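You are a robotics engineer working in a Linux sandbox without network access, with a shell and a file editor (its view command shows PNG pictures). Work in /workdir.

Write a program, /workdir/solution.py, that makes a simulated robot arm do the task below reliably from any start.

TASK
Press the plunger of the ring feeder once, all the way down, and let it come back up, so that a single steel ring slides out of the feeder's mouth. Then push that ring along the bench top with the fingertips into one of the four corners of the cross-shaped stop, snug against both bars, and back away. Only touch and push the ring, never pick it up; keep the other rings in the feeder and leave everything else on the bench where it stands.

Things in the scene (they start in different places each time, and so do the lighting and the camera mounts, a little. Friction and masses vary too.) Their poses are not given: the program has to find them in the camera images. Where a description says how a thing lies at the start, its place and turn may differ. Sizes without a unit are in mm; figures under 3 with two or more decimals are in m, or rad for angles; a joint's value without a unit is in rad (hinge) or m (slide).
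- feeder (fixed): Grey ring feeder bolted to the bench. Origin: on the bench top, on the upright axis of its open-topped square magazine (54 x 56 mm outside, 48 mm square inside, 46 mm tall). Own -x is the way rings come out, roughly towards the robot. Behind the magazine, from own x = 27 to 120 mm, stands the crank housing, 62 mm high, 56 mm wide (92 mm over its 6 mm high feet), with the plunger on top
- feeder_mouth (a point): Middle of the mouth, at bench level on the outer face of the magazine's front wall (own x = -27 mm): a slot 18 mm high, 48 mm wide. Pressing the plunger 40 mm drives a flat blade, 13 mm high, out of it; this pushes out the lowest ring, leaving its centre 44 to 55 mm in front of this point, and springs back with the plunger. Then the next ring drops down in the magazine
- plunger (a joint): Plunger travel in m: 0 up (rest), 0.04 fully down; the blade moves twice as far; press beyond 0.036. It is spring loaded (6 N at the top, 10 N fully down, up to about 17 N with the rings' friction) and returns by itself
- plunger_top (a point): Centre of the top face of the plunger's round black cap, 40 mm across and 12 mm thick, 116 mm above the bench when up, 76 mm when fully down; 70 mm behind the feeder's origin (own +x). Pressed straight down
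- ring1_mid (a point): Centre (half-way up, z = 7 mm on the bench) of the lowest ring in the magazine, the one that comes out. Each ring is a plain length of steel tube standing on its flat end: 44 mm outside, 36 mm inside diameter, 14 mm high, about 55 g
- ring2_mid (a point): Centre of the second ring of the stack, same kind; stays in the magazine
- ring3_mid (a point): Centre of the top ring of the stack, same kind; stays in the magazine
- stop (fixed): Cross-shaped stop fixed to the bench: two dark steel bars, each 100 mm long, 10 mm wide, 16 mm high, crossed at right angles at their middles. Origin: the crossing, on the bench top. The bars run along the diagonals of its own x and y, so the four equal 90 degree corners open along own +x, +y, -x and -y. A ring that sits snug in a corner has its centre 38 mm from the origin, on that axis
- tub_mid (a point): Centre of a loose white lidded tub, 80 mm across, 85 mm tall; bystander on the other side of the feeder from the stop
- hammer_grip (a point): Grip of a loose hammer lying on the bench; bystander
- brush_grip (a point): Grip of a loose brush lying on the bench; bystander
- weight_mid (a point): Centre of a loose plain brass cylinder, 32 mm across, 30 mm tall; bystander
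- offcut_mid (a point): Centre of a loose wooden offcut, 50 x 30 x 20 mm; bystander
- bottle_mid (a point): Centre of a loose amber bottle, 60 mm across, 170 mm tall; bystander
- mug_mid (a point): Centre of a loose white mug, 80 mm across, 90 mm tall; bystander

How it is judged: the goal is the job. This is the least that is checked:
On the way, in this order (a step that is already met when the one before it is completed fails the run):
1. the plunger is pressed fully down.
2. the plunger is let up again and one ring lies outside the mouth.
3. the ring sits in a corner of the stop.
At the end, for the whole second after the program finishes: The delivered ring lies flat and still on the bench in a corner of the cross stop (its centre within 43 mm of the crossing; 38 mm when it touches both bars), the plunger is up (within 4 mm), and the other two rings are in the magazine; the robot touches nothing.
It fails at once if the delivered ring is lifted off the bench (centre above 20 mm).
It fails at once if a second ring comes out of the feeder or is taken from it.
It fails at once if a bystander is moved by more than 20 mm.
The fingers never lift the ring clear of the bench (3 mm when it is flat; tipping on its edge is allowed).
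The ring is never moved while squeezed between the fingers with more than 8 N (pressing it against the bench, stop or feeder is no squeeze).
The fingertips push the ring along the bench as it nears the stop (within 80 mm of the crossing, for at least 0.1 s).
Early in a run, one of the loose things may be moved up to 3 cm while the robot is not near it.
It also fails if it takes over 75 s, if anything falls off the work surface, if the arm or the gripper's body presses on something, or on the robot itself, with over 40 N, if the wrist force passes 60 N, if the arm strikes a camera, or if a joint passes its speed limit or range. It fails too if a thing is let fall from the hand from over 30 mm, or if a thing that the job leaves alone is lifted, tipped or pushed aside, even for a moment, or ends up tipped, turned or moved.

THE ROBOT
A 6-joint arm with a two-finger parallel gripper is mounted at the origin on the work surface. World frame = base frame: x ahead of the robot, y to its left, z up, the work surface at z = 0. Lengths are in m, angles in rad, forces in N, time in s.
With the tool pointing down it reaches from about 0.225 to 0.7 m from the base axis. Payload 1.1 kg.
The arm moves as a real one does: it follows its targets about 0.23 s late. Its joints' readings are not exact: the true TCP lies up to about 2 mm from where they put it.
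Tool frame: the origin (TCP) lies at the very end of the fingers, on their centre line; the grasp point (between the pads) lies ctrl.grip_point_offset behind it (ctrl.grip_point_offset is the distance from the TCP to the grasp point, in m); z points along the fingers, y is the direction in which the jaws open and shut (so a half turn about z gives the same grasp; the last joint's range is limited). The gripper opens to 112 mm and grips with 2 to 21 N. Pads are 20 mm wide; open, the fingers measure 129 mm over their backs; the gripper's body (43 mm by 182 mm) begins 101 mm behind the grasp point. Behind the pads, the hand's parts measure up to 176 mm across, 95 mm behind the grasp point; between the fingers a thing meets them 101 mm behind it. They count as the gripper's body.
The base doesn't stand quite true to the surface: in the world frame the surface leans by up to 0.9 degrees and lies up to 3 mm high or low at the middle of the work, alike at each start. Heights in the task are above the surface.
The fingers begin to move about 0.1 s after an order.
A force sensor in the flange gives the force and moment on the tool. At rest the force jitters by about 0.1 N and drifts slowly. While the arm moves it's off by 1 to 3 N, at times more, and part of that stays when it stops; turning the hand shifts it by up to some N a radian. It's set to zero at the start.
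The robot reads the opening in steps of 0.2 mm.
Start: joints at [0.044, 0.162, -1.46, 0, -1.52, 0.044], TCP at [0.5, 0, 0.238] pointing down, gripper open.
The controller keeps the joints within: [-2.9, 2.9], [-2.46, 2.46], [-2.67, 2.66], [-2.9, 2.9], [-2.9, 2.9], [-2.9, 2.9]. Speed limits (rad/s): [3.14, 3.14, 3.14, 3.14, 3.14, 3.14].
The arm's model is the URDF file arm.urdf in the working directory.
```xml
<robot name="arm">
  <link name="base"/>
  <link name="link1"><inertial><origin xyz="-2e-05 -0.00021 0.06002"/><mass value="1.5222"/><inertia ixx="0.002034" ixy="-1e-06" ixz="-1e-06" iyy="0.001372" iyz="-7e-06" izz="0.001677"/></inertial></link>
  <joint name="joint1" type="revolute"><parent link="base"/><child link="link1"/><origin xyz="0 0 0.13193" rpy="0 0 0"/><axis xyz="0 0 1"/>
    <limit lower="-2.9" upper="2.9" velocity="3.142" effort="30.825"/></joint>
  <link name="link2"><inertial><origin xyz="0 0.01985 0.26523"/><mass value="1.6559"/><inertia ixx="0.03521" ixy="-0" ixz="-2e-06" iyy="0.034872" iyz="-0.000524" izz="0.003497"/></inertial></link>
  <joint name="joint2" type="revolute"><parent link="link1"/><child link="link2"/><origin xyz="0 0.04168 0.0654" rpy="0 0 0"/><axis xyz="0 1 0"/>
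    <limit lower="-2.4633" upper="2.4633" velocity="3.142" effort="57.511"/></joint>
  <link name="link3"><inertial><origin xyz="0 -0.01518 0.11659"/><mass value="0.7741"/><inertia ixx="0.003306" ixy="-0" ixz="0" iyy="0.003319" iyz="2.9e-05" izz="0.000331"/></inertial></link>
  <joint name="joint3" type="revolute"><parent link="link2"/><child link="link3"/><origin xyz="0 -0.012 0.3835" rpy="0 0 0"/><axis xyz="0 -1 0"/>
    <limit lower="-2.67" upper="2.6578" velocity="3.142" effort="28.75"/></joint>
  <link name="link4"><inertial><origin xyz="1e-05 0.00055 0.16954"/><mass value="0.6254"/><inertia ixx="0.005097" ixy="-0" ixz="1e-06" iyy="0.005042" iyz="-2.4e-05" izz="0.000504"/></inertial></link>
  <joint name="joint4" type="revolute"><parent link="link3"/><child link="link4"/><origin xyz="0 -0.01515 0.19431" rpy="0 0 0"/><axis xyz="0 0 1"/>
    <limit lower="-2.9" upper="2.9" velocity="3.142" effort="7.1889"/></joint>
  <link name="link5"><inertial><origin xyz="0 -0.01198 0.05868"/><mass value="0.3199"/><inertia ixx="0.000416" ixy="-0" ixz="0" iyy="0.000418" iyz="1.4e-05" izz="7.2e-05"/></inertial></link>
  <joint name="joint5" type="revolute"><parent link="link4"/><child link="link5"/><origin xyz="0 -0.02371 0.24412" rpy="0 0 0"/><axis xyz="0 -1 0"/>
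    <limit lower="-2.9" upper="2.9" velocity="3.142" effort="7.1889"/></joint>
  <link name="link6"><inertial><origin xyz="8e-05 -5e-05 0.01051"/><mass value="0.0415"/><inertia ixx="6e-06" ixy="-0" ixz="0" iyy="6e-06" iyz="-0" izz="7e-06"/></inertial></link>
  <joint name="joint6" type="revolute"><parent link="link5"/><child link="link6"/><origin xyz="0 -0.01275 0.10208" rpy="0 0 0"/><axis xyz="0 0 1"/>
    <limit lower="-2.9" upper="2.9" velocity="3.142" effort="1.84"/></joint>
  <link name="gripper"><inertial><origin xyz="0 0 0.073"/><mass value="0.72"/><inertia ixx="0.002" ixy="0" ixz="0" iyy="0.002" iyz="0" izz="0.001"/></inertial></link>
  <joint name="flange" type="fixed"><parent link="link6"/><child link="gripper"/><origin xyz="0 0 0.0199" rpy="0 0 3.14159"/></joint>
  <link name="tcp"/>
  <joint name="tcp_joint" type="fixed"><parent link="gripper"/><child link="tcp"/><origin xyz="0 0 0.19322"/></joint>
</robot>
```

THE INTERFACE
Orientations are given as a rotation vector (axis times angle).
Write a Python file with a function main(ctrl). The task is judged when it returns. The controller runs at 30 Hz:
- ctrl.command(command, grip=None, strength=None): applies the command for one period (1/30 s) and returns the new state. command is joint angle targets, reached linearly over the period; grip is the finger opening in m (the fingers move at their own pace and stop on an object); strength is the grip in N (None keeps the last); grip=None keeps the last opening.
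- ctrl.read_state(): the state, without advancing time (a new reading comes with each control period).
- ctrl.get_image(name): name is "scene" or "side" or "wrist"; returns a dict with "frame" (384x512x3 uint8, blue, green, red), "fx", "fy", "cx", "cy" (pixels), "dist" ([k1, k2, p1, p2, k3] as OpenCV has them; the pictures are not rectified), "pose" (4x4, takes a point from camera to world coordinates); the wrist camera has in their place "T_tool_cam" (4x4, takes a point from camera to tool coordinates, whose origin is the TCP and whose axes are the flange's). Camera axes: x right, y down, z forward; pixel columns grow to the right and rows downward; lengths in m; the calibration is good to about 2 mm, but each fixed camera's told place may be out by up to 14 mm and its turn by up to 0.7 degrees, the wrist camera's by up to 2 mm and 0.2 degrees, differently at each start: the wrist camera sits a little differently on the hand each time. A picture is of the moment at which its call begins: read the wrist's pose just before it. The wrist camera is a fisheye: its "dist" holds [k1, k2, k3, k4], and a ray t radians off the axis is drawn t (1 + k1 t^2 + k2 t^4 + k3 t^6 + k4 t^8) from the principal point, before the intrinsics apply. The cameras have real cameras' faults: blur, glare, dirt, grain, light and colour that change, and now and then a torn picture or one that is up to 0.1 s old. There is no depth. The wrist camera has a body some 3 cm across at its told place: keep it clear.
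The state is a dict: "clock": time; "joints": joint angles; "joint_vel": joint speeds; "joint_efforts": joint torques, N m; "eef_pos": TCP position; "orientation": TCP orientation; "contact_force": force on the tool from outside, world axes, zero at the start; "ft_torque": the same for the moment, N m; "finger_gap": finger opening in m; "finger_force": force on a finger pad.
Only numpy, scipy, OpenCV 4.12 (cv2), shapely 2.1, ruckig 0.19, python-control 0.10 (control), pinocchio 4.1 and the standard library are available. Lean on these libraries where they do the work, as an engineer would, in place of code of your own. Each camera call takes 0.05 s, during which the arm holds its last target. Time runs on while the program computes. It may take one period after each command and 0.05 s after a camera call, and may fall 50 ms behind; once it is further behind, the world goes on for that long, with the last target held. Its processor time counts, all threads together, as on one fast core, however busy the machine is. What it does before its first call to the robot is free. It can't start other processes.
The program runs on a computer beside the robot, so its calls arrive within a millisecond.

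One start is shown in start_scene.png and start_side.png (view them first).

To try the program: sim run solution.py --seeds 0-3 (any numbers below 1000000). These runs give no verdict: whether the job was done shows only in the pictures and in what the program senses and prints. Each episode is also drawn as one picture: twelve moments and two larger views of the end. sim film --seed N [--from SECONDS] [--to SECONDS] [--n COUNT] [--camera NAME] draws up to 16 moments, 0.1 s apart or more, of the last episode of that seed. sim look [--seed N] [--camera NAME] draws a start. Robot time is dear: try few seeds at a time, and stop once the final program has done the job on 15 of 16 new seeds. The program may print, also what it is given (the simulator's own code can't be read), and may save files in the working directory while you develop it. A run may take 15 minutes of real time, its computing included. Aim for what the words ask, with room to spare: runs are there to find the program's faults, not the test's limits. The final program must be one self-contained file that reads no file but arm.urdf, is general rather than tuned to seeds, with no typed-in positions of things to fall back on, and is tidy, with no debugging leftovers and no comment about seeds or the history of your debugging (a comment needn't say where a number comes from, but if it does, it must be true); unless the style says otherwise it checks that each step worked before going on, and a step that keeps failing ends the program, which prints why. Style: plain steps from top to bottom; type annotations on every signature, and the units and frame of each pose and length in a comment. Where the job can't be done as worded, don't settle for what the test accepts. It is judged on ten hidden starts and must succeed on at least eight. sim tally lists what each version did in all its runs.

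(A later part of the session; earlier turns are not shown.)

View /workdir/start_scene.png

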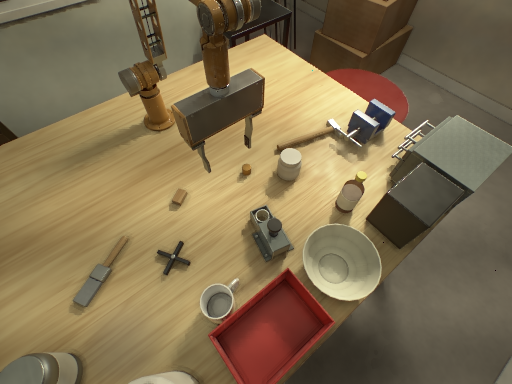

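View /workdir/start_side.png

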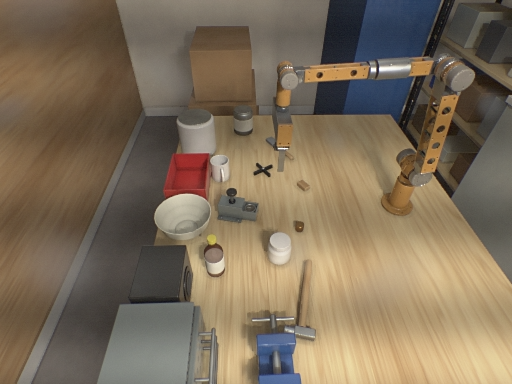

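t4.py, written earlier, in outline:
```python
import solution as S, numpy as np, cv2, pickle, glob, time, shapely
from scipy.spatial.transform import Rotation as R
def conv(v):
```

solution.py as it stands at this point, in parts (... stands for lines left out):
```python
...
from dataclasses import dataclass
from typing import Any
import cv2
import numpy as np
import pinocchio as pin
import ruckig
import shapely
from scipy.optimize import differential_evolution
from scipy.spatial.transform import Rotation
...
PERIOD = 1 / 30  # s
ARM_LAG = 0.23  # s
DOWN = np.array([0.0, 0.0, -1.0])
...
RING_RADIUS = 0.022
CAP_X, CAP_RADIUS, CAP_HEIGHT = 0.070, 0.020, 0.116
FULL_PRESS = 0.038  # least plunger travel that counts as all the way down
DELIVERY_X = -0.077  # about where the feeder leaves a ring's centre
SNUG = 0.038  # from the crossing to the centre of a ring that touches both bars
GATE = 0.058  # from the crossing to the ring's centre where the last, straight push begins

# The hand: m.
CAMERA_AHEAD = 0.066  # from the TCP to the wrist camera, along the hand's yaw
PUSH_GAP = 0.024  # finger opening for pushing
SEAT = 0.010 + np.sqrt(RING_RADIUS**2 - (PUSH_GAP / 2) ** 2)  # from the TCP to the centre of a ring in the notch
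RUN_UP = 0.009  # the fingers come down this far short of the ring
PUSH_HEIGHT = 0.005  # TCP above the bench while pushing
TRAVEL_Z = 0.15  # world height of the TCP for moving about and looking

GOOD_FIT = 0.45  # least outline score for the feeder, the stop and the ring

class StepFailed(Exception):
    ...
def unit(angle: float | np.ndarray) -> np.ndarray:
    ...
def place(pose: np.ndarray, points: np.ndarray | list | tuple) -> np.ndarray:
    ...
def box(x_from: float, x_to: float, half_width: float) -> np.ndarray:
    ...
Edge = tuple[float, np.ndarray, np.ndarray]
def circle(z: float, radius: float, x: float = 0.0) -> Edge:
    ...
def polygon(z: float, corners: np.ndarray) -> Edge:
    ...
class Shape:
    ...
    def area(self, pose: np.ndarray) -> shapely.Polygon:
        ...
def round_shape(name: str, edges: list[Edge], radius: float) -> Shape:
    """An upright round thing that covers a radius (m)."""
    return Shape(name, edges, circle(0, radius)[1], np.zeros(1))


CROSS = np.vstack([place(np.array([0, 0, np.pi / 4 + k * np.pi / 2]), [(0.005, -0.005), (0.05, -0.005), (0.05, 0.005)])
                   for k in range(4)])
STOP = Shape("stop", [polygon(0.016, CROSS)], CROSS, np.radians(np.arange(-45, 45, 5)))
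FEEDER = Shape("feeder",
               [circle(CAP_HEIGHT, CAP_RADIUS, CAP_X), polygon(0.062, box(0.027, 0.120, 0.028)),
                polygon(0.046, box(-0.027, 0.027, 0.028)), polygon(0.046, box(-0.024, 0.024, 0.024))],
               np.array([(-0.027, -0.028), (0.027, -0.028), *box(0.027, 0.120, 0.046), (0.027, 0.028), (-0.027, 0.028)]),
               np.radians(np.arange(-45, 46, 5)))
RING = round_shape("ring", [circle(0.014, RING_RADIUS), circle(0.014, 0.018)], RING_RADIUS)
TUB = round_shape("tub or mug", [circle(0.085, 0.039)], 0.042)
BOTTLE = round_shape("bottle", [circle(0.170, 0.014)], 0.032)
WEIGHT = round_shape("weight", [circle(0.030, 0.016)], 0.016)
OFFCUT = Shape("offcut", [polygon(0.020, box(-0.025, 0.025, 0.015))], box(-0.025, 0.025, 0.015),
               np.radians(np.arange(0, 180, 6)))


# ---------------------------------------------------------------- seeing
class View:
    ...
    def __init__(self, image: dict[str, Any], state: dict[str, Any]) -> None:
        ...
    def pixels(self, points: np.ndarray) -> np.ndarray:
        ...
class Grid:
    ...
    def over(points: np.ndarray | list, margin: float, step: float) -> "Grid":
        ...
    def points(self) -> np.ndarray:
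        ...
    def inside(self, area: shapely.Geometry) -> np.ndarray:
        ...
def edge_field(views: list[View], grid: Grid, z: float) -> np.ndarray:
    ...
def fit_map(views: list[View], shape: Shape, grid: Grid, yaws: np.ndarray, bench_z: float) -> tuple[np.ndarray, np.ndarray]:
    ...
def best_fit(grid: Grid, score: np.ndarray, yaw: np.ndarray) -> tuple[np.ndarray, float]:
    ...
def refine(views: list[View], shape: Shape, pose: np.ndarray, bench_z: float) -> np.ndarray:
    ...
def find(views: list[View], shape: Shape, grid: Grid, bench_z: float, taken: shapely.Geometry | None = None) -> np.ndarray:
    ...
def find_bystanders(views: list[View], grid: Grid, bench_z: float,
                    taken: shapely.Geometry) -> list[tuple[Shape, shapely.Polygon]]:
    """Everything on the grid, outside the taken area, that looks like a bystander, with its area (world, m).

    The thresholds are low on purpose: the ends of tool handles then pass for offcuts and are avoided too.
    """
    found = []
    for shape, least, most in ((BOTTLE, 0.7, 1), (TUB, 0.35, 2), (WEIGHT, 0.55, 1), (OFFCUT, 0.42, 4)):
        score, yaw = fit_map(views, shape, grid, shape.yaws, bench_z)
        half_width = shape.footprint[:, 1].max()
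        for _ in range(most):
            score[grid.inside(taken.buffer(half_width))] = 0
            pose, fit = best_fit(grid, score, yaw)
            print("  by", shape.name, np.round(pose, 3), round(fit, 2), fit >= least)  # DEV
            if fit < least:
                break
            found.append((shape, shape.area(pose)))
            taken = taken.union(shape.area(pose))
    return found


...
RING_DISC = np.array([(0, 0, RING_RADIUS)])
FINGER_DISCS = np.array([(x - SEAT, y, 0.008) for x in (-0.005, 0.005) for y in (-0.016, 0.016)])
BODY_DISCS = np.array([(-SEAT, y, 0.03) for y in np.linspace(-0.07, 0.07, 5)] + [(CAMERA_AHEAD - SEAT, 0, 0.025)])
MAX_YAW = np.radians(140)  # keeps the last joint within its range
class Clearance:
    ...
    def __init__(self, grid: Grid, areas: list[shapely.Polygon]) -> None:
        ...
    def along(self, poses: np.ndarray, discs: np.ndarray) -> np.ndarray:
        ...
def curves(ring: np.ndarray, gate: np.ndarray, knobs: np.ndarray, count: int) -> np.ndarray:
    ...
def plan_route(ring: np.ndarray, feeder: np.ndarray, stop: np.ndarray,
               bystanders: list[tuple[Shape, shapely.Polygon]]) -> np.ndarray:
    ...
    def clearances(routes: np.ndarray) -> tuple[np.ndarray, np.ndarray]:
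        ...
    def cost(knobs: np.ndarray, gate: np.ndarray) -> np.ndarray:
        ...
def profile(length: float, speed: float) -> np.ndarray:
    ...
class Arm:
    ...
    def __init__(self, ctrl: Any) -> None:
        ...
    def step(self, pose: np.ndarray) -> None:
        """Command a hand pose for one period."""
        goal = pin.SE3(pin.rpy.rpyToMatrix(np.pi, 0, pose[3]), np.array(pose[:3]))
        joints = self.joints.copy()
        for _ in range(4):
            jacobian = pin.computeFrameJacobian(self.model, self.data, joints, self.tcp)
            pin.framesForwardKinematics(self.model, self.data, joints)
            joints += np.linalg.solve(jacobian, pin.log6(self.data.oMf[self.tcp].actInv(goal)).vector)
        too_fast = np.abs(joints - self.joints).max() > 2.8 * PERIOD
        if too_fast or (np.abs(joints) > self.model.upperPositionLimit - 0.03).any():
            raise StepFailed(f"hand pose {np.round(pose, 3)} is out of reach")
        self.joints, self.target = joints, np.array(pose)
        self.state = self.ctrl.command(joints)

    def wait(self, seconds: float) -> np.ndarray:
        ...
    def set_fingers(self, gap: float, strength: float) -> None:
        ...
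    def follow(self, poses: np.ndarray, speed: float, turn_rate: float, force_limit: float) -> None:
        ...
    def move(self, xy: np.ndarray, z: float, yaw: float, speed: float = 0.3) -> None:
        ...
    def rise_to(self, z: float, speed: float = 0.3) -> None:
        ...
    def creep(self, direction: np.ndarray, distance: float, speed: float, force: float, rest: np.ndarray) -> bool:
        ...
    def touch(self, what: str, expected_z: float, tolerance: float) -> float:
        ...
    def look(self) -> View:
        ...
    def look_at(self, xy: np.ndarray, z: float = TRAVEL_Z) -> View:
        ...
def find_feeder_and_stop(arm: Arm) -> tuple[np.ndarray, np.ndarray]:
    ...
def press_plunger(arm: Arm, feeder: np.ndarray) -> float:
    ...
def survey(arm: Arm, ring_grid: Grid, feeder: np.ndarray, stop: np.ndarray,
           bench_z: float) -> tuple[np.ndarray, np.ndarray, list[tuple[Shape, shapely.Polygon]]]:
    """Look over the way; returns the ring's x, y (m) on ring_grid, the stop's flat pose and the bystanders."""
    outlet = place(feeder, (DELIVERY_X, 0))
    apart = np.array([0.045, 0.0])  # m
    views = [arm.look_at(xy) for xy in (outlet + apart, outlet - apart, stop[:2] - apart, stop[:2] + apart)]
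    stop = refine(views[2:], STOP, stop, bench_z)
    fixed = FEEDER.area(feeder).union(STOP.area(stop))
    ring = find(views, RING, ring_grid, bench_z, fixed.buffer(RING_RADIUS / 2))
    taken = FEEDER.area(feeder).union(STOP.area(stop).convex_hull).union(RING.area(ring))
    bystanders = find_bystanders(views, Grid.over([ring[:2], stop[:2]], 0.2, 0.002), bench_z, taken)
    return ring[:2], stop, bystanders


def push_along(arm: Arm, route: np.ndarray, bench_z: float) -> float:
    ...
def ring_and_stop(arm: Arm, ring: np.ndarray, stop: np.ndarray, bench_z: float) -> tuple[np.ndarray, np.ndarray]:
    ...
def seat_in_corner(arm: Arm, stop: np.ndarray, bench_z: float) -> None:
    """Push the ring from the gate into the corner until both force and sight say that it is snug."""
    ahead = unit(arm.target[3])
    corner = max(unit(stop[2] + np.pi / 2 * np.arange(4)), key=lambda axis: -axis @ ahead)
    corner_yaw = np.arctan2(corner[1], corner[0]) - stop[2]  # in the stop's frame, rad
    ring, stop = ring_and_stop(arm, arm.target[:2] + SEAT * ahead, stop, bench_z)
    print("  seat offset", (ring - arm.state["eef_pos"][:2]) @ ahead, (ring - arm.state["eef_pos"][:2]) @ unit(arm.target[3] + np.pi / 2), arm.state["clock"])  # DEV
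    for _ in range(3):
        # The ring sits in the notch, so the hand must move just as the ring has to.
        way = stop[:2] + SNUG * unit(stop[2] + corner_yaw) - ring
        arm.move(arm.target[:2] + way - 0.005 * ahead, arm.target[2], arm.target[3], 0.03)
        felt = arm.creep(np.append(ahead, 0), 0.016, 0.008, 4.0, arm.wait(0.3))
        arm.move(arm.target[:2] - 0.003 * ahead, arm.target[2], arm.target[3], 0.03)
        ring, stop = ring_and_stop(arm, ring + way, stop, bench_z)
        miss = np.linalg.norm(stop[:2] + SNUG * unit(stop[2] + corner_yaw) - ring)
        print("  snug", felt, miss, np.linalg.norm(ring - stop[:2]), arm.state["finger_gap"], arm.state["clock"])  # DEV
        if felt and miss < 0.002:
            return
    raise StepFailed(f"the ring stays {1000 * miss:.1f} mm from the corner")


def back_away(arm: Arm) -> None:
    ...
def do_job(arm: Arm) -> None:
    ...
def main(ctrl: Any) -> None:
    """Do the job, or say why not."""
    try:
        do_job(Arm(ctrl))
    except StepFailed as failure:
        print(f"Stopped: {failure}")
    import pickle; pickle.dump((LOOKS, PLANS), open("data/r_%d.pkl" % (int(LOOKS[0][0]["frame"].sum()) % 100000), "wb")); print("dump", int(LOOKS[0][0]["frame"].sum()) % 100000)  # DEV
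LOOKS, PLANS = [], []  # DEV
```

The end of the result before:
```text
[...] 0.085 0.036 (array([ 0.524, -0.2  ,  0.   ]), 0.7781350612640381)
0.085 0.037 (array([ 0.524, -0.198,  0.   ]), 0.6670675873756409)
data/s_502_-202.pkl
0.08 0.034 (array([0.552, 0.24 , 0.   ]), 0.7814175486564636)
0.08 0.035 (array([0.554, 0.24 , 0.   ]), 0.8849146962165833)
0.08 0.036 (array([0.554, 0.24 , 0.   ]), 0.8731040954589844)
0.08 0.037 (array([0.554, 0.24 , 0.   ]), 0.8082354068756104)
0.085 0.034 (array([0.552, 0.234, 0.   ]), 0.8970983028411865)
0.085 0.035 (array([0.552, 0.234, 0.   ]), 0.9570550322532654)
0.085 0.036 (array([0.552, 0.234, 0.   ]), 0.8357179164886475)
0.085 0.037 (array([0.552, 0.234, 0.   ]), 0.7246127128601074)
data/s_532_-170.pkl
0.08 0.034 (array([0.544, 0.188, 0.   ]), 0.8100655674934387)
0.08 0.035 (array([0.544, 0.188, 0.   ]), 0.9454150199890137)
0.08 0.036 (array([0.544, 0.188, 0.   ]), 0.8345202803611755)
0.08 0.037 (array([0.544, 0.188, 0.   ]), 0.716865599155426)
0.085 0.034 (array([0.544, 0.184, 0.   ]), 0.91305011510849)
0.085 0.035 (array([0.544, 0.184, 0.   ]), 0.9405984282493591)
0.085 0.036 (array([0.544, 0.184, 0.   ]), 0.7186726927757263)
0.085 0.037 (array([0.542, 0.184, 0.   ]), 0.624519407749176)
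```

```bash
cd /workdir; python - <<'E'
s=open('solution.py').read()
s=s.replace('''TUB = round_shape("tub or mug", [circle(0.085, 0.039)], 0.042)
BOTTLE = round_shape("bottle", [circle(0.170, 0.014)], 0.032)''','''TUB = round_shape("tub", [circle(0.085, 0.035)], 0.042)  # seen by its lid
MUG = round_shape("mug", [circle(0.090, 0.039)], 0.055)  # seen by its rim, with some room for the handle
BOTTLE = round_shape("bottle", [circle(0.170, 0.014)], 0.032)  # seen by its cap''')
s=s.replace("(TUB, 0.35, 2)","(TUB, 0.45, 1), (MUG, 0.45, 1)")
open('solution.py','w').write(s)
E
sim run solution.py --seeds 11; sim run solution.py --seeds 21
```

```text
seed 11: ran (42.94 s, 0.99 s of it while the program computed)
  peaks (forces smoothed over 0.04 s; joint_speed as a share of its limit): {'wrist_N': 25.35, 'joint_speed': 0.54}
  printed:
      fit feeder [ 0.5605 -0.0505 -0.2443] 0.72
      fit feeder [ 0.561  -0.0505 -0.2443] 0.8
      fit stop [0.488  0.2425 0.1396] 0.99
      touch plunger [ 0.6292 -0.0676  0.1125] 6.7
      press True 0.04020912617519837 [-10.83967776   1.91843043  23.57771085]
      touch released plunger [ 0.6295 -0.0675  0.1125] 13.0
      fit stop [0.487  0.244  0.1222] 0.91
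      fit ring [ 0.4898 -0.0279  0.    ] 0.83
      by bottle [0.689 0.23  0.   ] 1.07 True
      by tub [ 0.561 -0.228  0.   ] 0.32 False
      by mug [ 0.563 -0.226  0.   ] 0.47 True
      by weight [ 0.413 -0.128  0.   ] 0.82 True
      by offcut [0.441 0.14  2.304] 0.67 True
      by offcut [0.379 0.428 1.257] 0.47 True
      by offcut [0.341 0.244 1.257] 0.44 True
      by offcut [0.439 0.422 0.   ] 0.37 False
      plan [np.float64(1.29), np.float64(0.66), np.float64(0.41)] [0.0138 0.0146] [74. 97.]
      touch bench [ 0.4976  0.1582 -0.0015] 24.7
      touch bench [ 0.4798 -0.0641 -0.0033] 30.0
      fit ring [0.4951 0.1849 0.    ] 0.65
      fit stop [0.489  0.244  0.1396] 1.1
      seat offset 0.026763854416676357 -0.000679575743430545 35.9583
      fit ring [0.4948 0.2059 0.    ] 0.79
      fit stop [0.4895 0.244  0.1396] 1.07
      snug True 0.0005000000000000004 0.03849519692912585 0.023936 39.5083
      fit ring [0.4951 0.2062 0.    ] 1.15
      fit stop [0.49   0.2435 0.1222] 0.94
    Done: the ring lies in a corner, 37.6 mm from the crossing.
    dump 37750
seed 11 drawn, picture: /workdir/pics/film_7_11.png
1 run
seed 21: ran (44.73 s, 0.95 s of it while the program computed)
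  peaks (forces smoothed over 0.04 s; joint_speed as a share of its limit): {'wrist_N': 26.42, 'joint_speed': 0.55}
  printed:
      fit feeder [ 0.595   0.0535 -0.192 ] 0.69
      fit feeder [ 0.5965  0.058  -0.2094] 0.89
      fit stop [ 0.473  -0.2435 -0.2443] 0.59
      touch plunger [0.6652 0.0434 0.1134] 6.5
      press True 0.04025739163981801 [-11.57097275   1.30624249  23.21588449]
      touch released plunger [0.6655 0.0435 0.1135] 12.9
      fit stop [ 0.4715 -0.2455 -0.2618] 0.94
      fit ring [0.5227 0.0755 0.    ] 0.94
      by bottle [0.646 0.152 0.   ] 0.53 False
      by tub [0.54  0.158 0.   ] 0.96 True
      by mug [ 0.724 -0.236  0.   ] 0.58 True
      by weight [0.352 0.087 0.   ] 0.78 True
      by offcut [ 0.408 -0.126  2.618] 0.67 True
      by offcut [0.356 0.054 1.466] 0.63 True
      by offcut [ 0.507 -0.382  2.827] 0.5 True
      by offcut [0.589 0.011 2.932] 0.45 True
      plan [np.float64(0.85), np.float64(1.53), np.float64(2.77)] [0.0072 0.0038] [ -42. -105.]
      touch bench [ 0.494  -0.162  -0.0042] 25.1
      touch bench [ 0.4953  0.1008 -0.002 ] 30.8
      fit ring [ 0.4865 -0.1875  0.    ] 0.65
      fit stop [ 0.4715 -0.246  -0.2618] 1.34
      seat offset 0.02675115317026226 -0.00044512046784862813 38.25
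      fit ring [ 0.4808 -0.2073  0.    ] 0.58
      fit stop [ 0.471  -0.246  -0.2443] 1.17
      snug True 0.0019430984510129695 0.039935206592628746 0.024111999999999998 41.3
      fit ring [ 0.4819 -0.207   0.    ] 0.85
      fit stop [ 0.4705 -0.2465 -0.2443] 0.89
    Stopped: the ring has come to lie 41.1 mm from the crossing
    dump 45765
seed 21 drawn, picture: /workdir/pics/film_8_21.png
1 run
```

```bash
cd /workdir; cat > t5.py <<'E'
from t4 import *
import sys
rows=[]
for k in sys.argv[1:]:
    L,P=pickle.load(open(f'data/r_{k}.pkl','rb')); V=[S.View(*l) for l in L]
    a=draw(V[3],*P[0],z=-.003); ims=[a]
    route,feeder,stop,_=P[0]
    z=L[-2][1]['eef_pos'][2]-.005
    c=stop[:2]-.04*S.unit(route[-1,2])
    for v in V[-2:]:
        g=S.Grid.over([c],.0575,.00025)
        im=np.clip((np.exp(cv2.remap(v.picture,v.pixels(np.dstack([g.points(),np.full(g.shape,z+.014)])),None,2))-.2)*130,0,255).astype(np.uint8)
        px=lambda p:np.round(((np.array(p)-g.corner)/g.step)[:,::-1]).astype(np.int32)
        r=S.refine([v],S.RING,np.append(c,0),z); st=S.refine([v],S.STOP,stop,z)
        for e in S.RING.edges:
            for p in px(S.place(r,e[1])): cv2.circle(im,p,1,(0,255,0),-1)
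        for p in px(S.place(st,S.STOP.edges[0][1])): cv2.circle(im,p,1,(0,0,255),-1)
        ims.append(im[::-1,::-1])
    rows.append(np.hstack(ims))
cv2.imwrite('m1.png',np.vstack(rows))
E
python t5.py 37750 45765
```

View /workdir/m1.png

View /workdir/pics/film_8_21.png

```text
  fit ring [0.4949 0.2058 0.    ] 0.79
  fit stop [0.4895 0.244  0.1396] 1.07
  fit ring [0.4949 0.2063 0.    ] 1.14
  fit stop [0.49   0.2435 0.1222] 0.94
  fit ring [ 0.4809 -0.2074  0.    ] 0.58
  fit stop [ 0.471  -0.246  -0.2443] 1.17
  fit ring [ 0.4819 -0.2069  0.    ] 0.85
  fit stop [ 0.4705 -0.2465 -0.2443] 0.89
```

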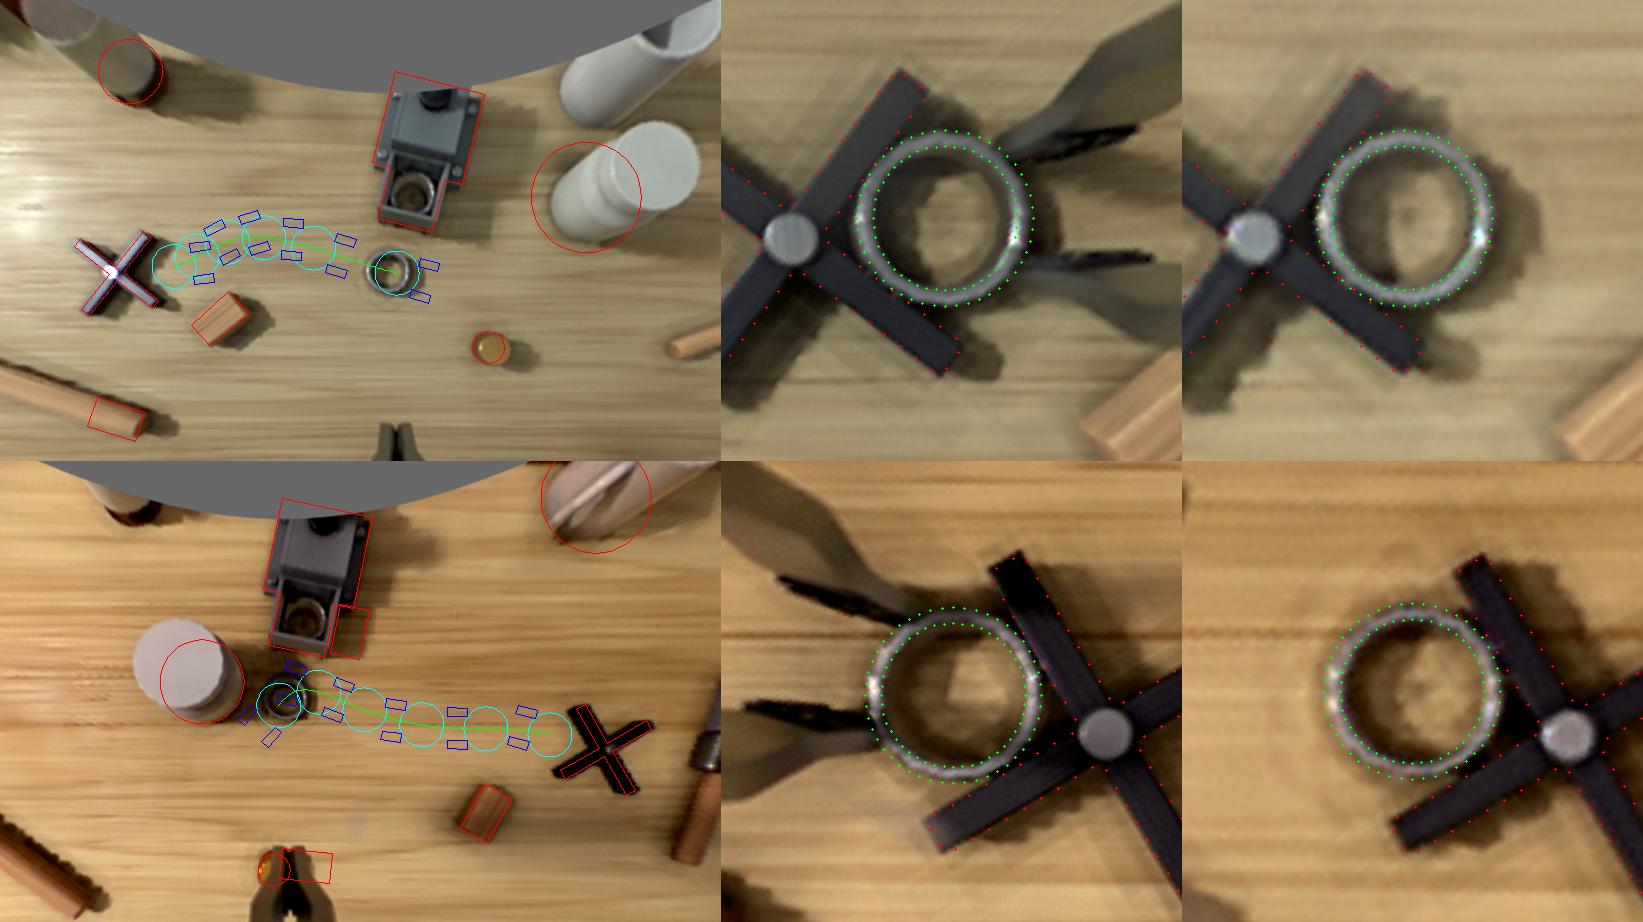

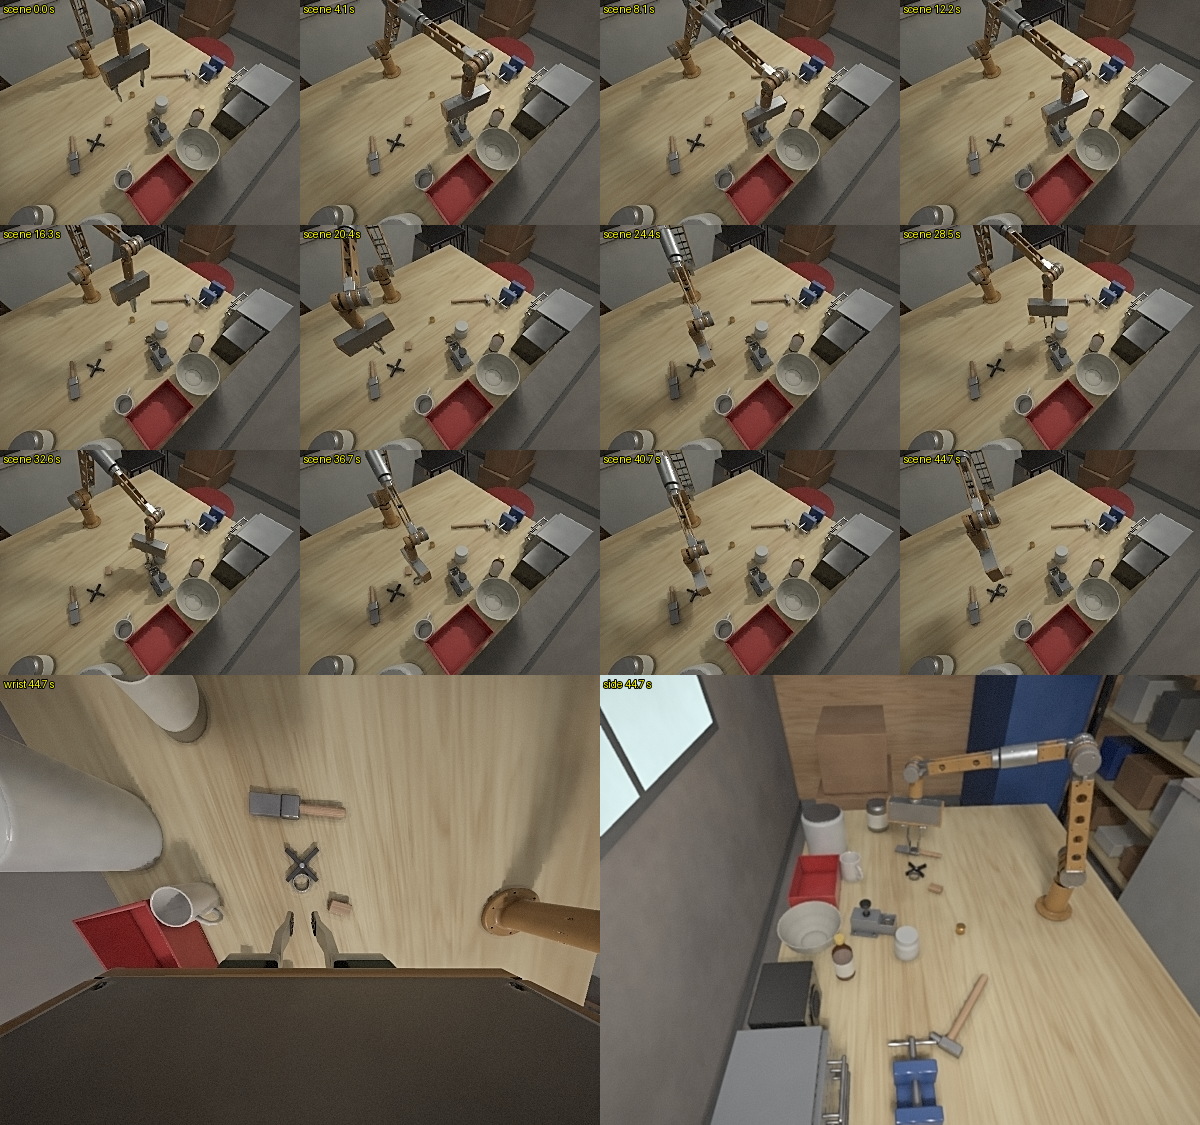

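```bash
cd /workdir; cat > t6.py <<'E'
from t4 import *
import sys,io,contextlib
ims=[]
for k in sys.argv[1:]:
    L,P=pickle.load(open(f'data/r_{k}.pkl','rb')); V=[S.View(*l) for l in L]
    route,feeder,stop,_=P[0]
    z=L[-2][1]['eef_pos'][2]-.005
    c=stop[:2]-.04*S.unit(route[-1,2])
    a=L[-2][0]['frame'][110:240,185:315].astype(float); a=(a/a.max())**.55*255
    ims.append(cv2.resize(a.astype(np.uint8),None,fx=6,fy=6,interpolation=cv2.INTER_CUBIC))
    for v,cc in ((V[-3],route[-1,:2]),(V[-2],c),(V[-1],c)):
      out=[]
      for ro,ri in((.022,.018),(.0215,.018),(.021,.018),(.0215,.0175),(.021,.0175)):
        g=S.Grid.over([cc],.012,.0005); p,s=S.best_fit(g,*S.fit_map([v],S.round_shape('',[S.circle(.014,ro),S.circle(.014,ri)],.04),g,np.zeros(1),z))
        out.append('%.1f %.2f'%(1000*np.linalg.norm(p[:2]-stop[:2]),s))
      print(out)
cv2.imwrite('m1.png',np.hstack(ims))
E
python t6.py 37750 45765
```

View /workdir/m1.png

```text
['59.6 0.67', '59.6 0.69', '59.1 0.69', '59.6 0.70', '59.1 0.70']
['39.0 0.79', '38.0 0.80', '38.0 0.78', '38.0 0.82', '37.5 0.81']
['38.5 1.14', '38.6 1.17', '38.6 1.13', '39.0 1.20', '39.1 1.15']
['59.9 0.65', '59.9 0.65', '59.5 0.67', '59.3 0.64', '59.5 0.65']
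['39.3 0.58', '38.8 0.66', '38.8 0.69', '38.8 0.63', '38.3 0.67']
['40.0 0.85', '40.0 0.87', '39.5 0.85', '39.5 0.87', '39.5 0.85']
```

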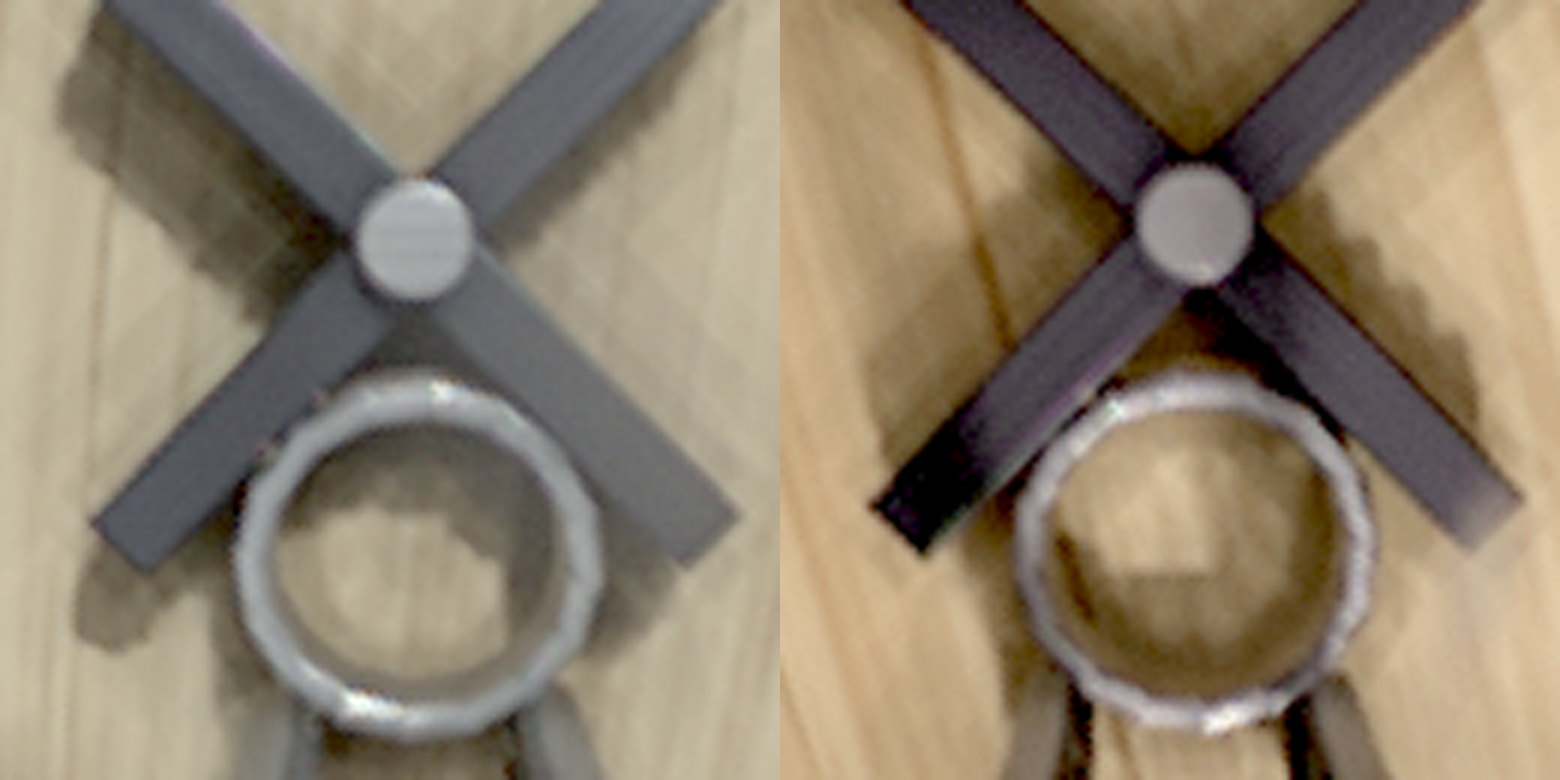

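```bash
cd /workdir; python - <<'E'
s=open('solution.py').read()
s=s.replace("SEAT = 0.010 + np.sqrt(RING_RADIUS**2 - (PUSH_GAP / 2) ** 2)  # from","SEAT = 0.027  # from")
s=s.replace("[circle(0.014, RING_RADIUS), circle(0.014, 0.018)]","[circle(0.014, 0.0213), circle(0.014, 0.018)]")
s=s.replace("taken = FEEDER.area(feeder).union(STOP.area(stop).convex_hull)","taken = FEEDER.area(feeder).buffer(0.012).union(STOP.area(stop).convex_hull)")
s=s.replace('''        self.state = self.ctrl.command(joints)
''','''        self.state = self.ctrl.command(joints)
        LOG.append((self.state['clock'], *self.target, *self.state['eef_pos'], *self.state['contact_force'], self.state['finger_gap'], self.state['finger_force']))  # DEV
''')
s=s.replace("LOOKS, PLANS = [], []","LOOKS, PLANS, LOG = [], [], []").replace("dump((LOOKS, PLANS)","dump((LOOKS, PLANS, LOG)")
s=s.replace('''        arm.move(arm.target[:2] - 0.003 * ahead''','''        r_, s_ = ring_and_stop(arm, ring + way, stop, bench_z); print("  pressed", np.linalg.norm(r_ - s_[:2]))  # DEV
        arm.move(arm.target[:2] - 0.003 * ahead''')
open('solution.py','w').write(s)
E
sed -i 's/L,P=pickle/L,P,*_=pickle/' t5.py t6.py
sim run solution.py --seeds 21 | tee out.txt
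cat > t7.py <<'E'
import pickle,sys,numpy as np
np.set_printoptions(suppress=True,linewidth=170,precision=2)
L,P,G=pickle.load(open(f'data/r_{sys.argv[1]}.pkl','rb')); G=np.array(G)
t0,t1,k=map(float,sys.argv[2:5]); G=G[(G[:,0]>t0)&(G[:,0]<t1)][::int(k)]
y=P[-1][0][-1,2]; R=np.array([[np.cos(y),-np.sin(y)],[np.sin(y),np.cos(y)]]); o=P[-1][2][:2]
print(np.column_stack([G[:,0],(G[:,1:3]-o)@R*1e3,(G[:,5:7]-o)@R*1e3,G[:,7]*1e3,G[:,8:10]@R,G[:,10],G[:,11]*1e3,G[:,12]]))
E
python t7.py $(grep dump out.txt|awk '{print $2}') 30 44 4
```

```text
seed 21: ran (44.52 s, 0.68 s of it while the program computed)
  peaks (forces smoothed over 0.04 s; joint_speed as a share of its limit): {'wrist_N': 26.11, 'joint_speed': 0.55}
  printed:
      fit feeder [ 0.595   0.0535 -0.192 ] 0.69
      fit feeder [ 0.5965  0.058  -0.2094] 0.89
      fit stop [ 0.473  -0.244  -0.2618] 0.59
      touch plunger [0.6652 0.0435 0.1134] 6.3
      press True 0.040245735451026415 [-11.19886073   0.81733213  23.47094525]
      touch released plunger [0.6655 0.0435 0.1135] 12.8
      fit stop [ 0.4715 -0.2455 -0.2618] 0.94
      fit ring [0.5227 0.0755 0.    ] 0.87
      by bottle [0.646 0.152 0.   ] 0.55 False
      by tub [0.54  0.158 0.   ] 0.98 True
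      by mug [ 0.724 -0.236  0.   ] 0.58 True
      by weight [0.352 0.087 0.   ] 0.78 True
      by offcut [ 0.408 -0.126  2.618] 0.67 True
      by offcut [0.356 0.054 1.466] 0.66 True
      by offcut [ 0.507 -0.382  2.827] 0.5 True
      by offcut [ 0.284 -0.446  1.571] 0.43 True
      plan [np.float64(0.76), np.float64(1.53), np.float64(2.67)] [0.006 0.003] [ -45. -105.]
      touch bench [ 0.4936 -0.1634 -0.0042] 24.9
      touch bench [ 0.4975  0.1011 -0.002 ] 30.6
      fit ring [ 0.486 -0.189  0.   ] 0.66
      fit stop [ 0.4715 -0.2455 -0.2618] 1.33
      seat offset 0.027025203014080384 -0.0005221528427591512 37.4167
      fit ring [ 0.4808 -0.2083  0.    ] 0.65
      fit stop [ 0.471  -0.246  -0.2443] 1.15
      pressed 0.038966785379319774
      fit ring [ 0.4813 -0.2078  0.    ] 0.67
      fit stop [ 0.471  -0.246  -0.2443] 1.16
      snug True 0.0017560693240702872 0.039578411639564944 0.024111999999999998 41.0833
      fit ring [ 0.4822 -0.207   0.    ] 0.86
      fit stop [ 0.471  -0.2465 -0.2618] 0.9
    Stopped: the ring has come to lie 41.0 mm from the crossing
    dump 45765
seed 21 drawn, picture: /workdir/pics/film_9_21.png
1 run
[[  30.02 -341.48  -64.73 ...    0.31   23.94    0.  ]
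 [  30.15 -341.48  -64.73 ...    0.11   23.94    0.  ]
 [  30.28 -341.48  -64.73 ...    0.52   23.94    0.  ]
 ...
 [  42.73  -71.95    0.61 ...   -0.11   23.94    0.  ]
 [  42.87  -71.95    0.61 ...   -0.29   23.94    0.  ]
 [  43.    -71.95    0.61 ...   -0.45   23.94    0.  ]]
```

```bash
cd /workdir; sed -i 's/precision=2/precision=2,threshold=99999/' t7.py; python t7.py 45765 30.4 37 8; python t7.py 45765 37 43 2
```

```text
[[  30.42 -341.48  -64.73 -341.51  -64.73   -0.8     0.92    1.05    0.31   23.94    0.  ]
 [  30.68 -341.48  -64.73 -341.53  -64.6    -1.98    2.27   -1.42    7.13   23.94    3.34]
 [  30.95 -341.48  -64.73 -341.52  -64.64   -1.89    1.17    0.8     0.57   23.94    0.17]
 [  31.22 -341.48  -64.73 -340.42  -66.62    0.32    1.29    0.86   -0.08   23.94    0.  ]
 [  31.48 -337.79  -58.41 -341.21  -64.71    2.73    0.18   -0.03   -0.54   23.94    0.  ]
 [  31.75 -338.42  -51.81 -338.75  -57.1     4.53    1.26    0.37    0.99   23.94    0.  ]
 [  32.02 -338.36  -45.19 -338.8   -50.84    4.37    1.12    0.23    0.76   23.94    0.06]
 [  32.28 -335.53  -37.74 -338.12  -44.02    4.33    1.26    0.15   -1.06   23.94    0.06]
 [  32.55 -328.86  -29.94 -334.6   -36.51    4.28    1.23   -0.12   -1.09   23.94    0.06]
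 [  32.82 -318.21  -22.82 -327.19  -28.84    4.22    1.33    1.5     1.06   23.94    0.06]
 [  33.08 -304.9   -17.08 -316.17  -21.68    3.92    1.32   -0.44    0.2    23.94    0.12]
 [  33.35 -290.28  -12.67 -302.75  -15.19    3.08    1.17    0.42    0.26   23.94    0.14]
 [  33.62 -275.04   -9.28 -288.11  -10.2     3.01    1.75    0.62    0.24   23.94    0.1 ]
 [  33.88 -259.49   -6.67 -272.22   -8.67    1.35    2.32   -0.2     0.28   23.94    0.12]
 [  34.15 -243.76   -4.65 -256.53   -6.43    1.77    1.34   -0.86   -0.4    23.94    0.06]
 [  34.42 -227.94   -3.1  -240.88   -4.35    2.07    2.06    0.02   -1.13   23.94    0.06]
 [  34.68 -212.06   -1.94 -225.03   -2.83    2.      1.6     0.62    0.11   23.94    0.06]
 [  34.95 -196.13   -1.1  -209.18   -1.74    1.86    2.32   -0.44    0.83   23.94    0.06]
 [  35.22 -180.19   -0.53 -193.23   -0.93    1.72    1.5     0.03    0.18   23.94    0.07]
 [  35.48 -164.22   -0.22 -177.29   -0.45    1.56    1.29   -1.06    0.61   23.94    0.07]
 [  35.75 -148.25   -0.13 -161.36   -0.16    1.44    1.18   -0.5    -0.29   23.94    0.07]
 [  36.02 -132.26   -0.3  -145.37   -0.09    1.3     2.73    0.08   -1.25   23.94    0.07]
 [  36.28 -116.69   -1.34 -129.4    -0.4     1.17    1.88    0.15    0.43   23.94    0.07]
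 [  36.55 -103.04   -1.81 -114.68   -1.93    1.07    1.43    0.69    1.09   23.94    0.06]
 [  36.82  -88.5    -0.17 -100.25   -2.96    1.04    2.16   -0.26   -0.23   23.94    0.06]]
[[ 37.02 -85.    -0.   -90.34  -1.98   1.3    1.57   0.42  -0.18  23.94   0.06]
 [ 37.08 -85.    -0.   -88.24  -1.36   1.26   1.83  -0.09  -0.2   23.94   0.07]
 [ 37.15 -85.    -0.   -86.87  -0.92   1.19   1.85  -0.07   0.88  23.94   0.08]
 [ 37.22 -85.    -0.   -86.1   -0.55   1.16   2.13  -0.3    0.46  23.94   0.1 ]
 [ 37.28 -85.    -0.   -85.69  -0.34   1.09   1.96  -0.12  -0.04  23.94   0.11]
 [ 37.35 -85.    -0.   -85.47  -0.21   1.02   1.64  -0.24   0.04  23.94   0.12]
 [ 37.42 -85.    -0.   -85.38  -0.09   0.96   2.2   -0.55   0.22  23.94   0.13]
 [ 37.63 -84.81   0.01 -85.18  -0.05   0.83   1.68  -0.65   0.42  23.94   0.12]
 [ 37.7  -84.09   0.04 -85.14  -0.04   0.8    1.74  -0.49   0.69  23.94   0.12]
 [ 37.77 -82.83   0.09 -84.95  -0.02   0.78   1.68  -0.53   0.43  23.94   0.12]
 [ 37.83 -81.05   0.16 -84.51   0.02   0.79   2.15  -0.32   0.34  23.94   0.12]
 [ 37.9  -79.05   0.24 -83.73   0.1    0.78   2.18  -0.32   0.14  23.94   0.12]
 [ 37.97 -77.06   0.32 -82.49   0.16   0.78   1.86  -0.66   0.7   23.94   0.12]
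 [ 38.03 -75.06   0.4  -81.     0.28   0.8    1.64  -0.5    0.49  23.94   0.12]
 [ 38.1  -73.07   0.48 -79.22   0.37   0.78   2.26   0.27   0.16  23.94   0.11]
 [ 38.17 -71.43   0.54 -77.39   0.5    0.76   1.56   0.65  -0.18  23.94   0.11]
 [ 38.23 -70.32   0.59 -75.47   0.51   0.75   2.15   0.4   -0.56  23.94   0.1 ]
 [ 38.3  -69.74   0.61 -73.74   0.52   0.74   2.19   0.69  -0.3   23.94   0.1 ]
 [ 38.37 -69.65   0.61 -72.27   0.54   0.73   1.33   1.08  -0.13  23.94   0.1 ]
 [ 38.43 -69.65   0.61 -71.21   0.53   0.74   1.73   0.66  -0.12  23.94   0.1 ]
 [ 38.5  -69.65   0.61 -70.53   0.55   0.74   1.93  -0.06  -0.46  23.94   0.09]
 [ 38.57 -69.65   0.61 -70.14   0.55   0.73   1.8    0.35  -0.01  23.94   0.09]
 [ 38.63 -69.65   0.61 -69.97   0.56   0.75   1.98   0.39  -0.21  23.94   0.09]
 [ 38.7  -69.38   0.61 -69.83   0.56   0.75   1.73   0.32  -0.22  23.94   0.09]
 [ 38.77 -68.85   0.61 -69.78   0.57   0.75   1.7    0.07  -0.34  23.94   0.09]
 [ 38.83 -68.31   0.61 -69.6    0.58   0.76   1.81   0.33   0.1   23.94   0.08]
 [ 38.9  -67.78   0.61 -69.3    0.58   0.75   1.67   0.31  -0.06  23.94   0.08]
 [ 38.97 -67.25   0.61 -68.88   0.6    0.78   1.47   0.57  -0.14  23.94   0.08]
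 [ 39.03 -66.71   0.61 -68.41   0.57   0.75   1.4    0.34  -0.26  23.94   0.08]
 [ 39.1  -66.18   0.61 -67.9    0.6    0.78   1.26   0.26  -0.05  23.94   0.08]
 [ 39.17 -65.65   0.61 -67.38   0.58   0.76   2.12   0.42   0.19  23.94   0.07]
 [ 39.23 -65.11   0.61 -66.87   0.59   0.79   1.79   0.66  -0.1   23.94   0.07]
 [ 39.3  -64.58   0.61 -66.5    0.41   0.7    1.47   0.22   0.07  23.94   0.28]
 [ 39.37 -64.05   0.61 -66.21   0.27   0.7    1.12  -0.13   0.11  23.94   0.51]
 [ 39.43 -63.51   0.61 -66.03   0.14   0.65   0.76  -0.46   0.57  23.94   0.73]
 [ 39.5  -62.98   0.61 -65.8    0.03   0.62   0.1   -0.7    0.31  23.94   1.01]
 [ 39.57 -62.45   0.61 -65.62  -0.06   0.63  -0.14  -1.35   0.77  23.94   1.31]
 [ 39.63 -61.91   0.61 -65.42  -0.13   0.61  -0.98  -1.23   1.11  23.94   1.68]
 [ 39.7  -61.38   0.61 -65.3   -0.17   0.6   -2.    -1.57   1.34  23.94   2.05]
 [ 39.77 -62.95   0.61 -65.21  -0.18   0.59  -3.3   -1.72   1.79  23.94   2.49]
 [ 39.83 -62.95   0.61 -65.22  -0.2    0.59  -3.5   -1.94   1.92  23.94   2.55]
 [ 39.9  -62.95   0.61 -65.21  -0.16   0.59  -3.22  -1.93   1.77  23.94   2.55]
 [ 39.97 -62.95   0.61 -65.19  -0.2    0.6   -3.5   -2.09   1.92  23.94   2.56]
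 [ 40.03 -62.95   0.61 -65.19  -0.2    0.58  -3.28  -1.93   1.95  23.94   2.57]
 [ 40.1  -62.95   0.61 -65.19  -0.21   0.56  -3.21  -2.01   1.88  23.94   2.57]
 [ 40.17 -62.95   0.61 -65.19  -0.19   0.59  -3.3   -2.01   1.77  23.94   2.56]
 [ 40.38 -63.15   0.61 -65.19  -0.19   0.6   -3.11  -2.12   1.88  23.94   2.56]
 [ 40.45 -63.87   0.61 -65.19  -0.21   0.57  -3.36  -1.73   2.05  23.94   2.56]
 [ 40.52 -64.99   0.61 -65.2   -0.17   0.61  -3.58  -2.09   1.76  23.94   2.56]
 [ 40.58 -65.73   0.61 -65.21  -0.18   0.58  -3.28  -1.78   1.83  23.94   2.49]
 [ 40.65 -65.95   0.61 -65.27  -0.18   0.57  -2.24  -1.96   1.8   23.94   2.14]
 [ 40.72 -65.95   0.61 -65.32  -0.14   0.58  -1.57  -1.82   1.64  23.94   1.86]
 [ 40.78 -65.95   0.61 -65.35  -0.12   0.62  -1.32  -1.79   1.44  23.94   1.83]
 [ 40.85 -65.95   0.61 -65.34  -0.1    0.57  -1.03  -1.72   1.44  23.94   1.83]
 [ 40.92 -65.95   0.61 -65.35  -0.05   0.6   -1.2   -2.05   1.66  23.94   1.88]
 [ 40.98 -65.95   0.61 -65.36  -0.01   0.58  -0.9   -2.22   1.55  23.94   1.92]
 [ 41.05 -65.95   0.61 -65.38   0.04   0.57  -1.    -2.39   1.72  24.11   1.92]
 [ 41.27 -65.99   0.61 -65.49   0.21   0.56  -0.6   -2.77   2.06  24.11   1.96]
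 [ 41.33 -66.56   0.61 -65.55   0.26   0.58  -0.49  -2.84   1.76  24.11   1.97]
 [ 41.4  -67.84   0.61 -65.66   0.35   0.57  -0.34  -2.7    1.23  24.11   1.91]
 [ 41.47 -69.68   0.61 -65.9    0.59   0.58  -0.07  -2.35   1.18  24.11   1.73]
 [ 41.53 -71.12   0.61 -66.5    1.06   0.64   0.8   -1.48   0.58  24.11   1.34]
 [ 41.6  -71.85   0.61 -67.29   1.69   0.71   1.54  -0.88   0.11  23.94   0.77]
 [ 41.67 -71.95   0.61 -68.06   2.18   0.77   1.92  -0.46   0.06  23.94   0.2 ]
 [ 41.73 -71.95   0.61 -68.81   2.42   0.84   2.07  -0.21   0.2   23.94   0.  ]
 [ 41.8  -71.95   0.61 -69.53   2.37   0.82   2.79  -0.1   -0.2   23.94   0.  ]
 [ 41.87 -71.95   0.61 -70.04   1.91   0.86   2.97   0.39  -0.62  23.94   0.  ]
 [ 41.93 -71.95   0.61 -70.56   1.08   1.85   2.63   0.34  -0.25  23.94   0.  ]
 [ 42.   -71.95   0.61 -71.01  -0.17   4.56   2.97   0.81  -1.12  23.94   0.  ]
 [ 42.07 -71.95   0.61 -71.34  -0.67  10.5    3.84   0.87  -1.16  23.94   0.  ]
 [ 42.13 -71.95   0.61 -71.52  -0.38  20.11   1.84   0.18  -1.99  23.94   0.  ]
 [ 42.2  -71.95   0.61 -71.6    0.07  32.83   1.2   -1.17   0.    23.94   0.  ]
 [ 42.27 -71.95   0.61 -71.6    0.55  48.14   2.7    0.27   0.75  23.94   0.  ]
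 [ 42.33 -71.95   0.61 -71.61   1.07  65.26   1.7    0.52  -1.58  23.94   0.  ]
 [ 42.4  -71.95   0.61 -71.63   1.54  82.95   1.16  -2.18  -0.48  23.94   0.  ]
 [ 42.47 -71.95   0.61 -71.62   1.91  99.92   2.94  -1.29  -0.05  23.94   0.  ]
 [ 42.53 -71.95   0.61 -71.62   2.05 114.91   2.71  -1.09  -1.04  23.94   0.  ]
 [ 42.6  -71.95   0.61 -71.64   1.98 127.02   2.48  -0.74  -0.54  23.94   0.  ]
 [ 42.67 -71.95   0.61 -71.63   1.78 135.93   2.82   0.4   -0.65  23.94   0.  ]
 [ 42.73 -71.95   0.61 -71.67   1.36 141.61   3.21   0.09  -0.11  23.94   0.  ]
 [ 42.8  -71.95   0.61 -71.76   0.97 144.95   2.23   0.54   0.18  23.94   0.  ]
 [ 42.87 -71.95   0.61 -71.86   0.63 146.8    2.27   0.49  -0.29  23.94   0.  ]
 [ 42.93 -71.95   0.61 -71.86   0.45 147.88   1.64   0.19   0.09  23.94   0.  ]]
```

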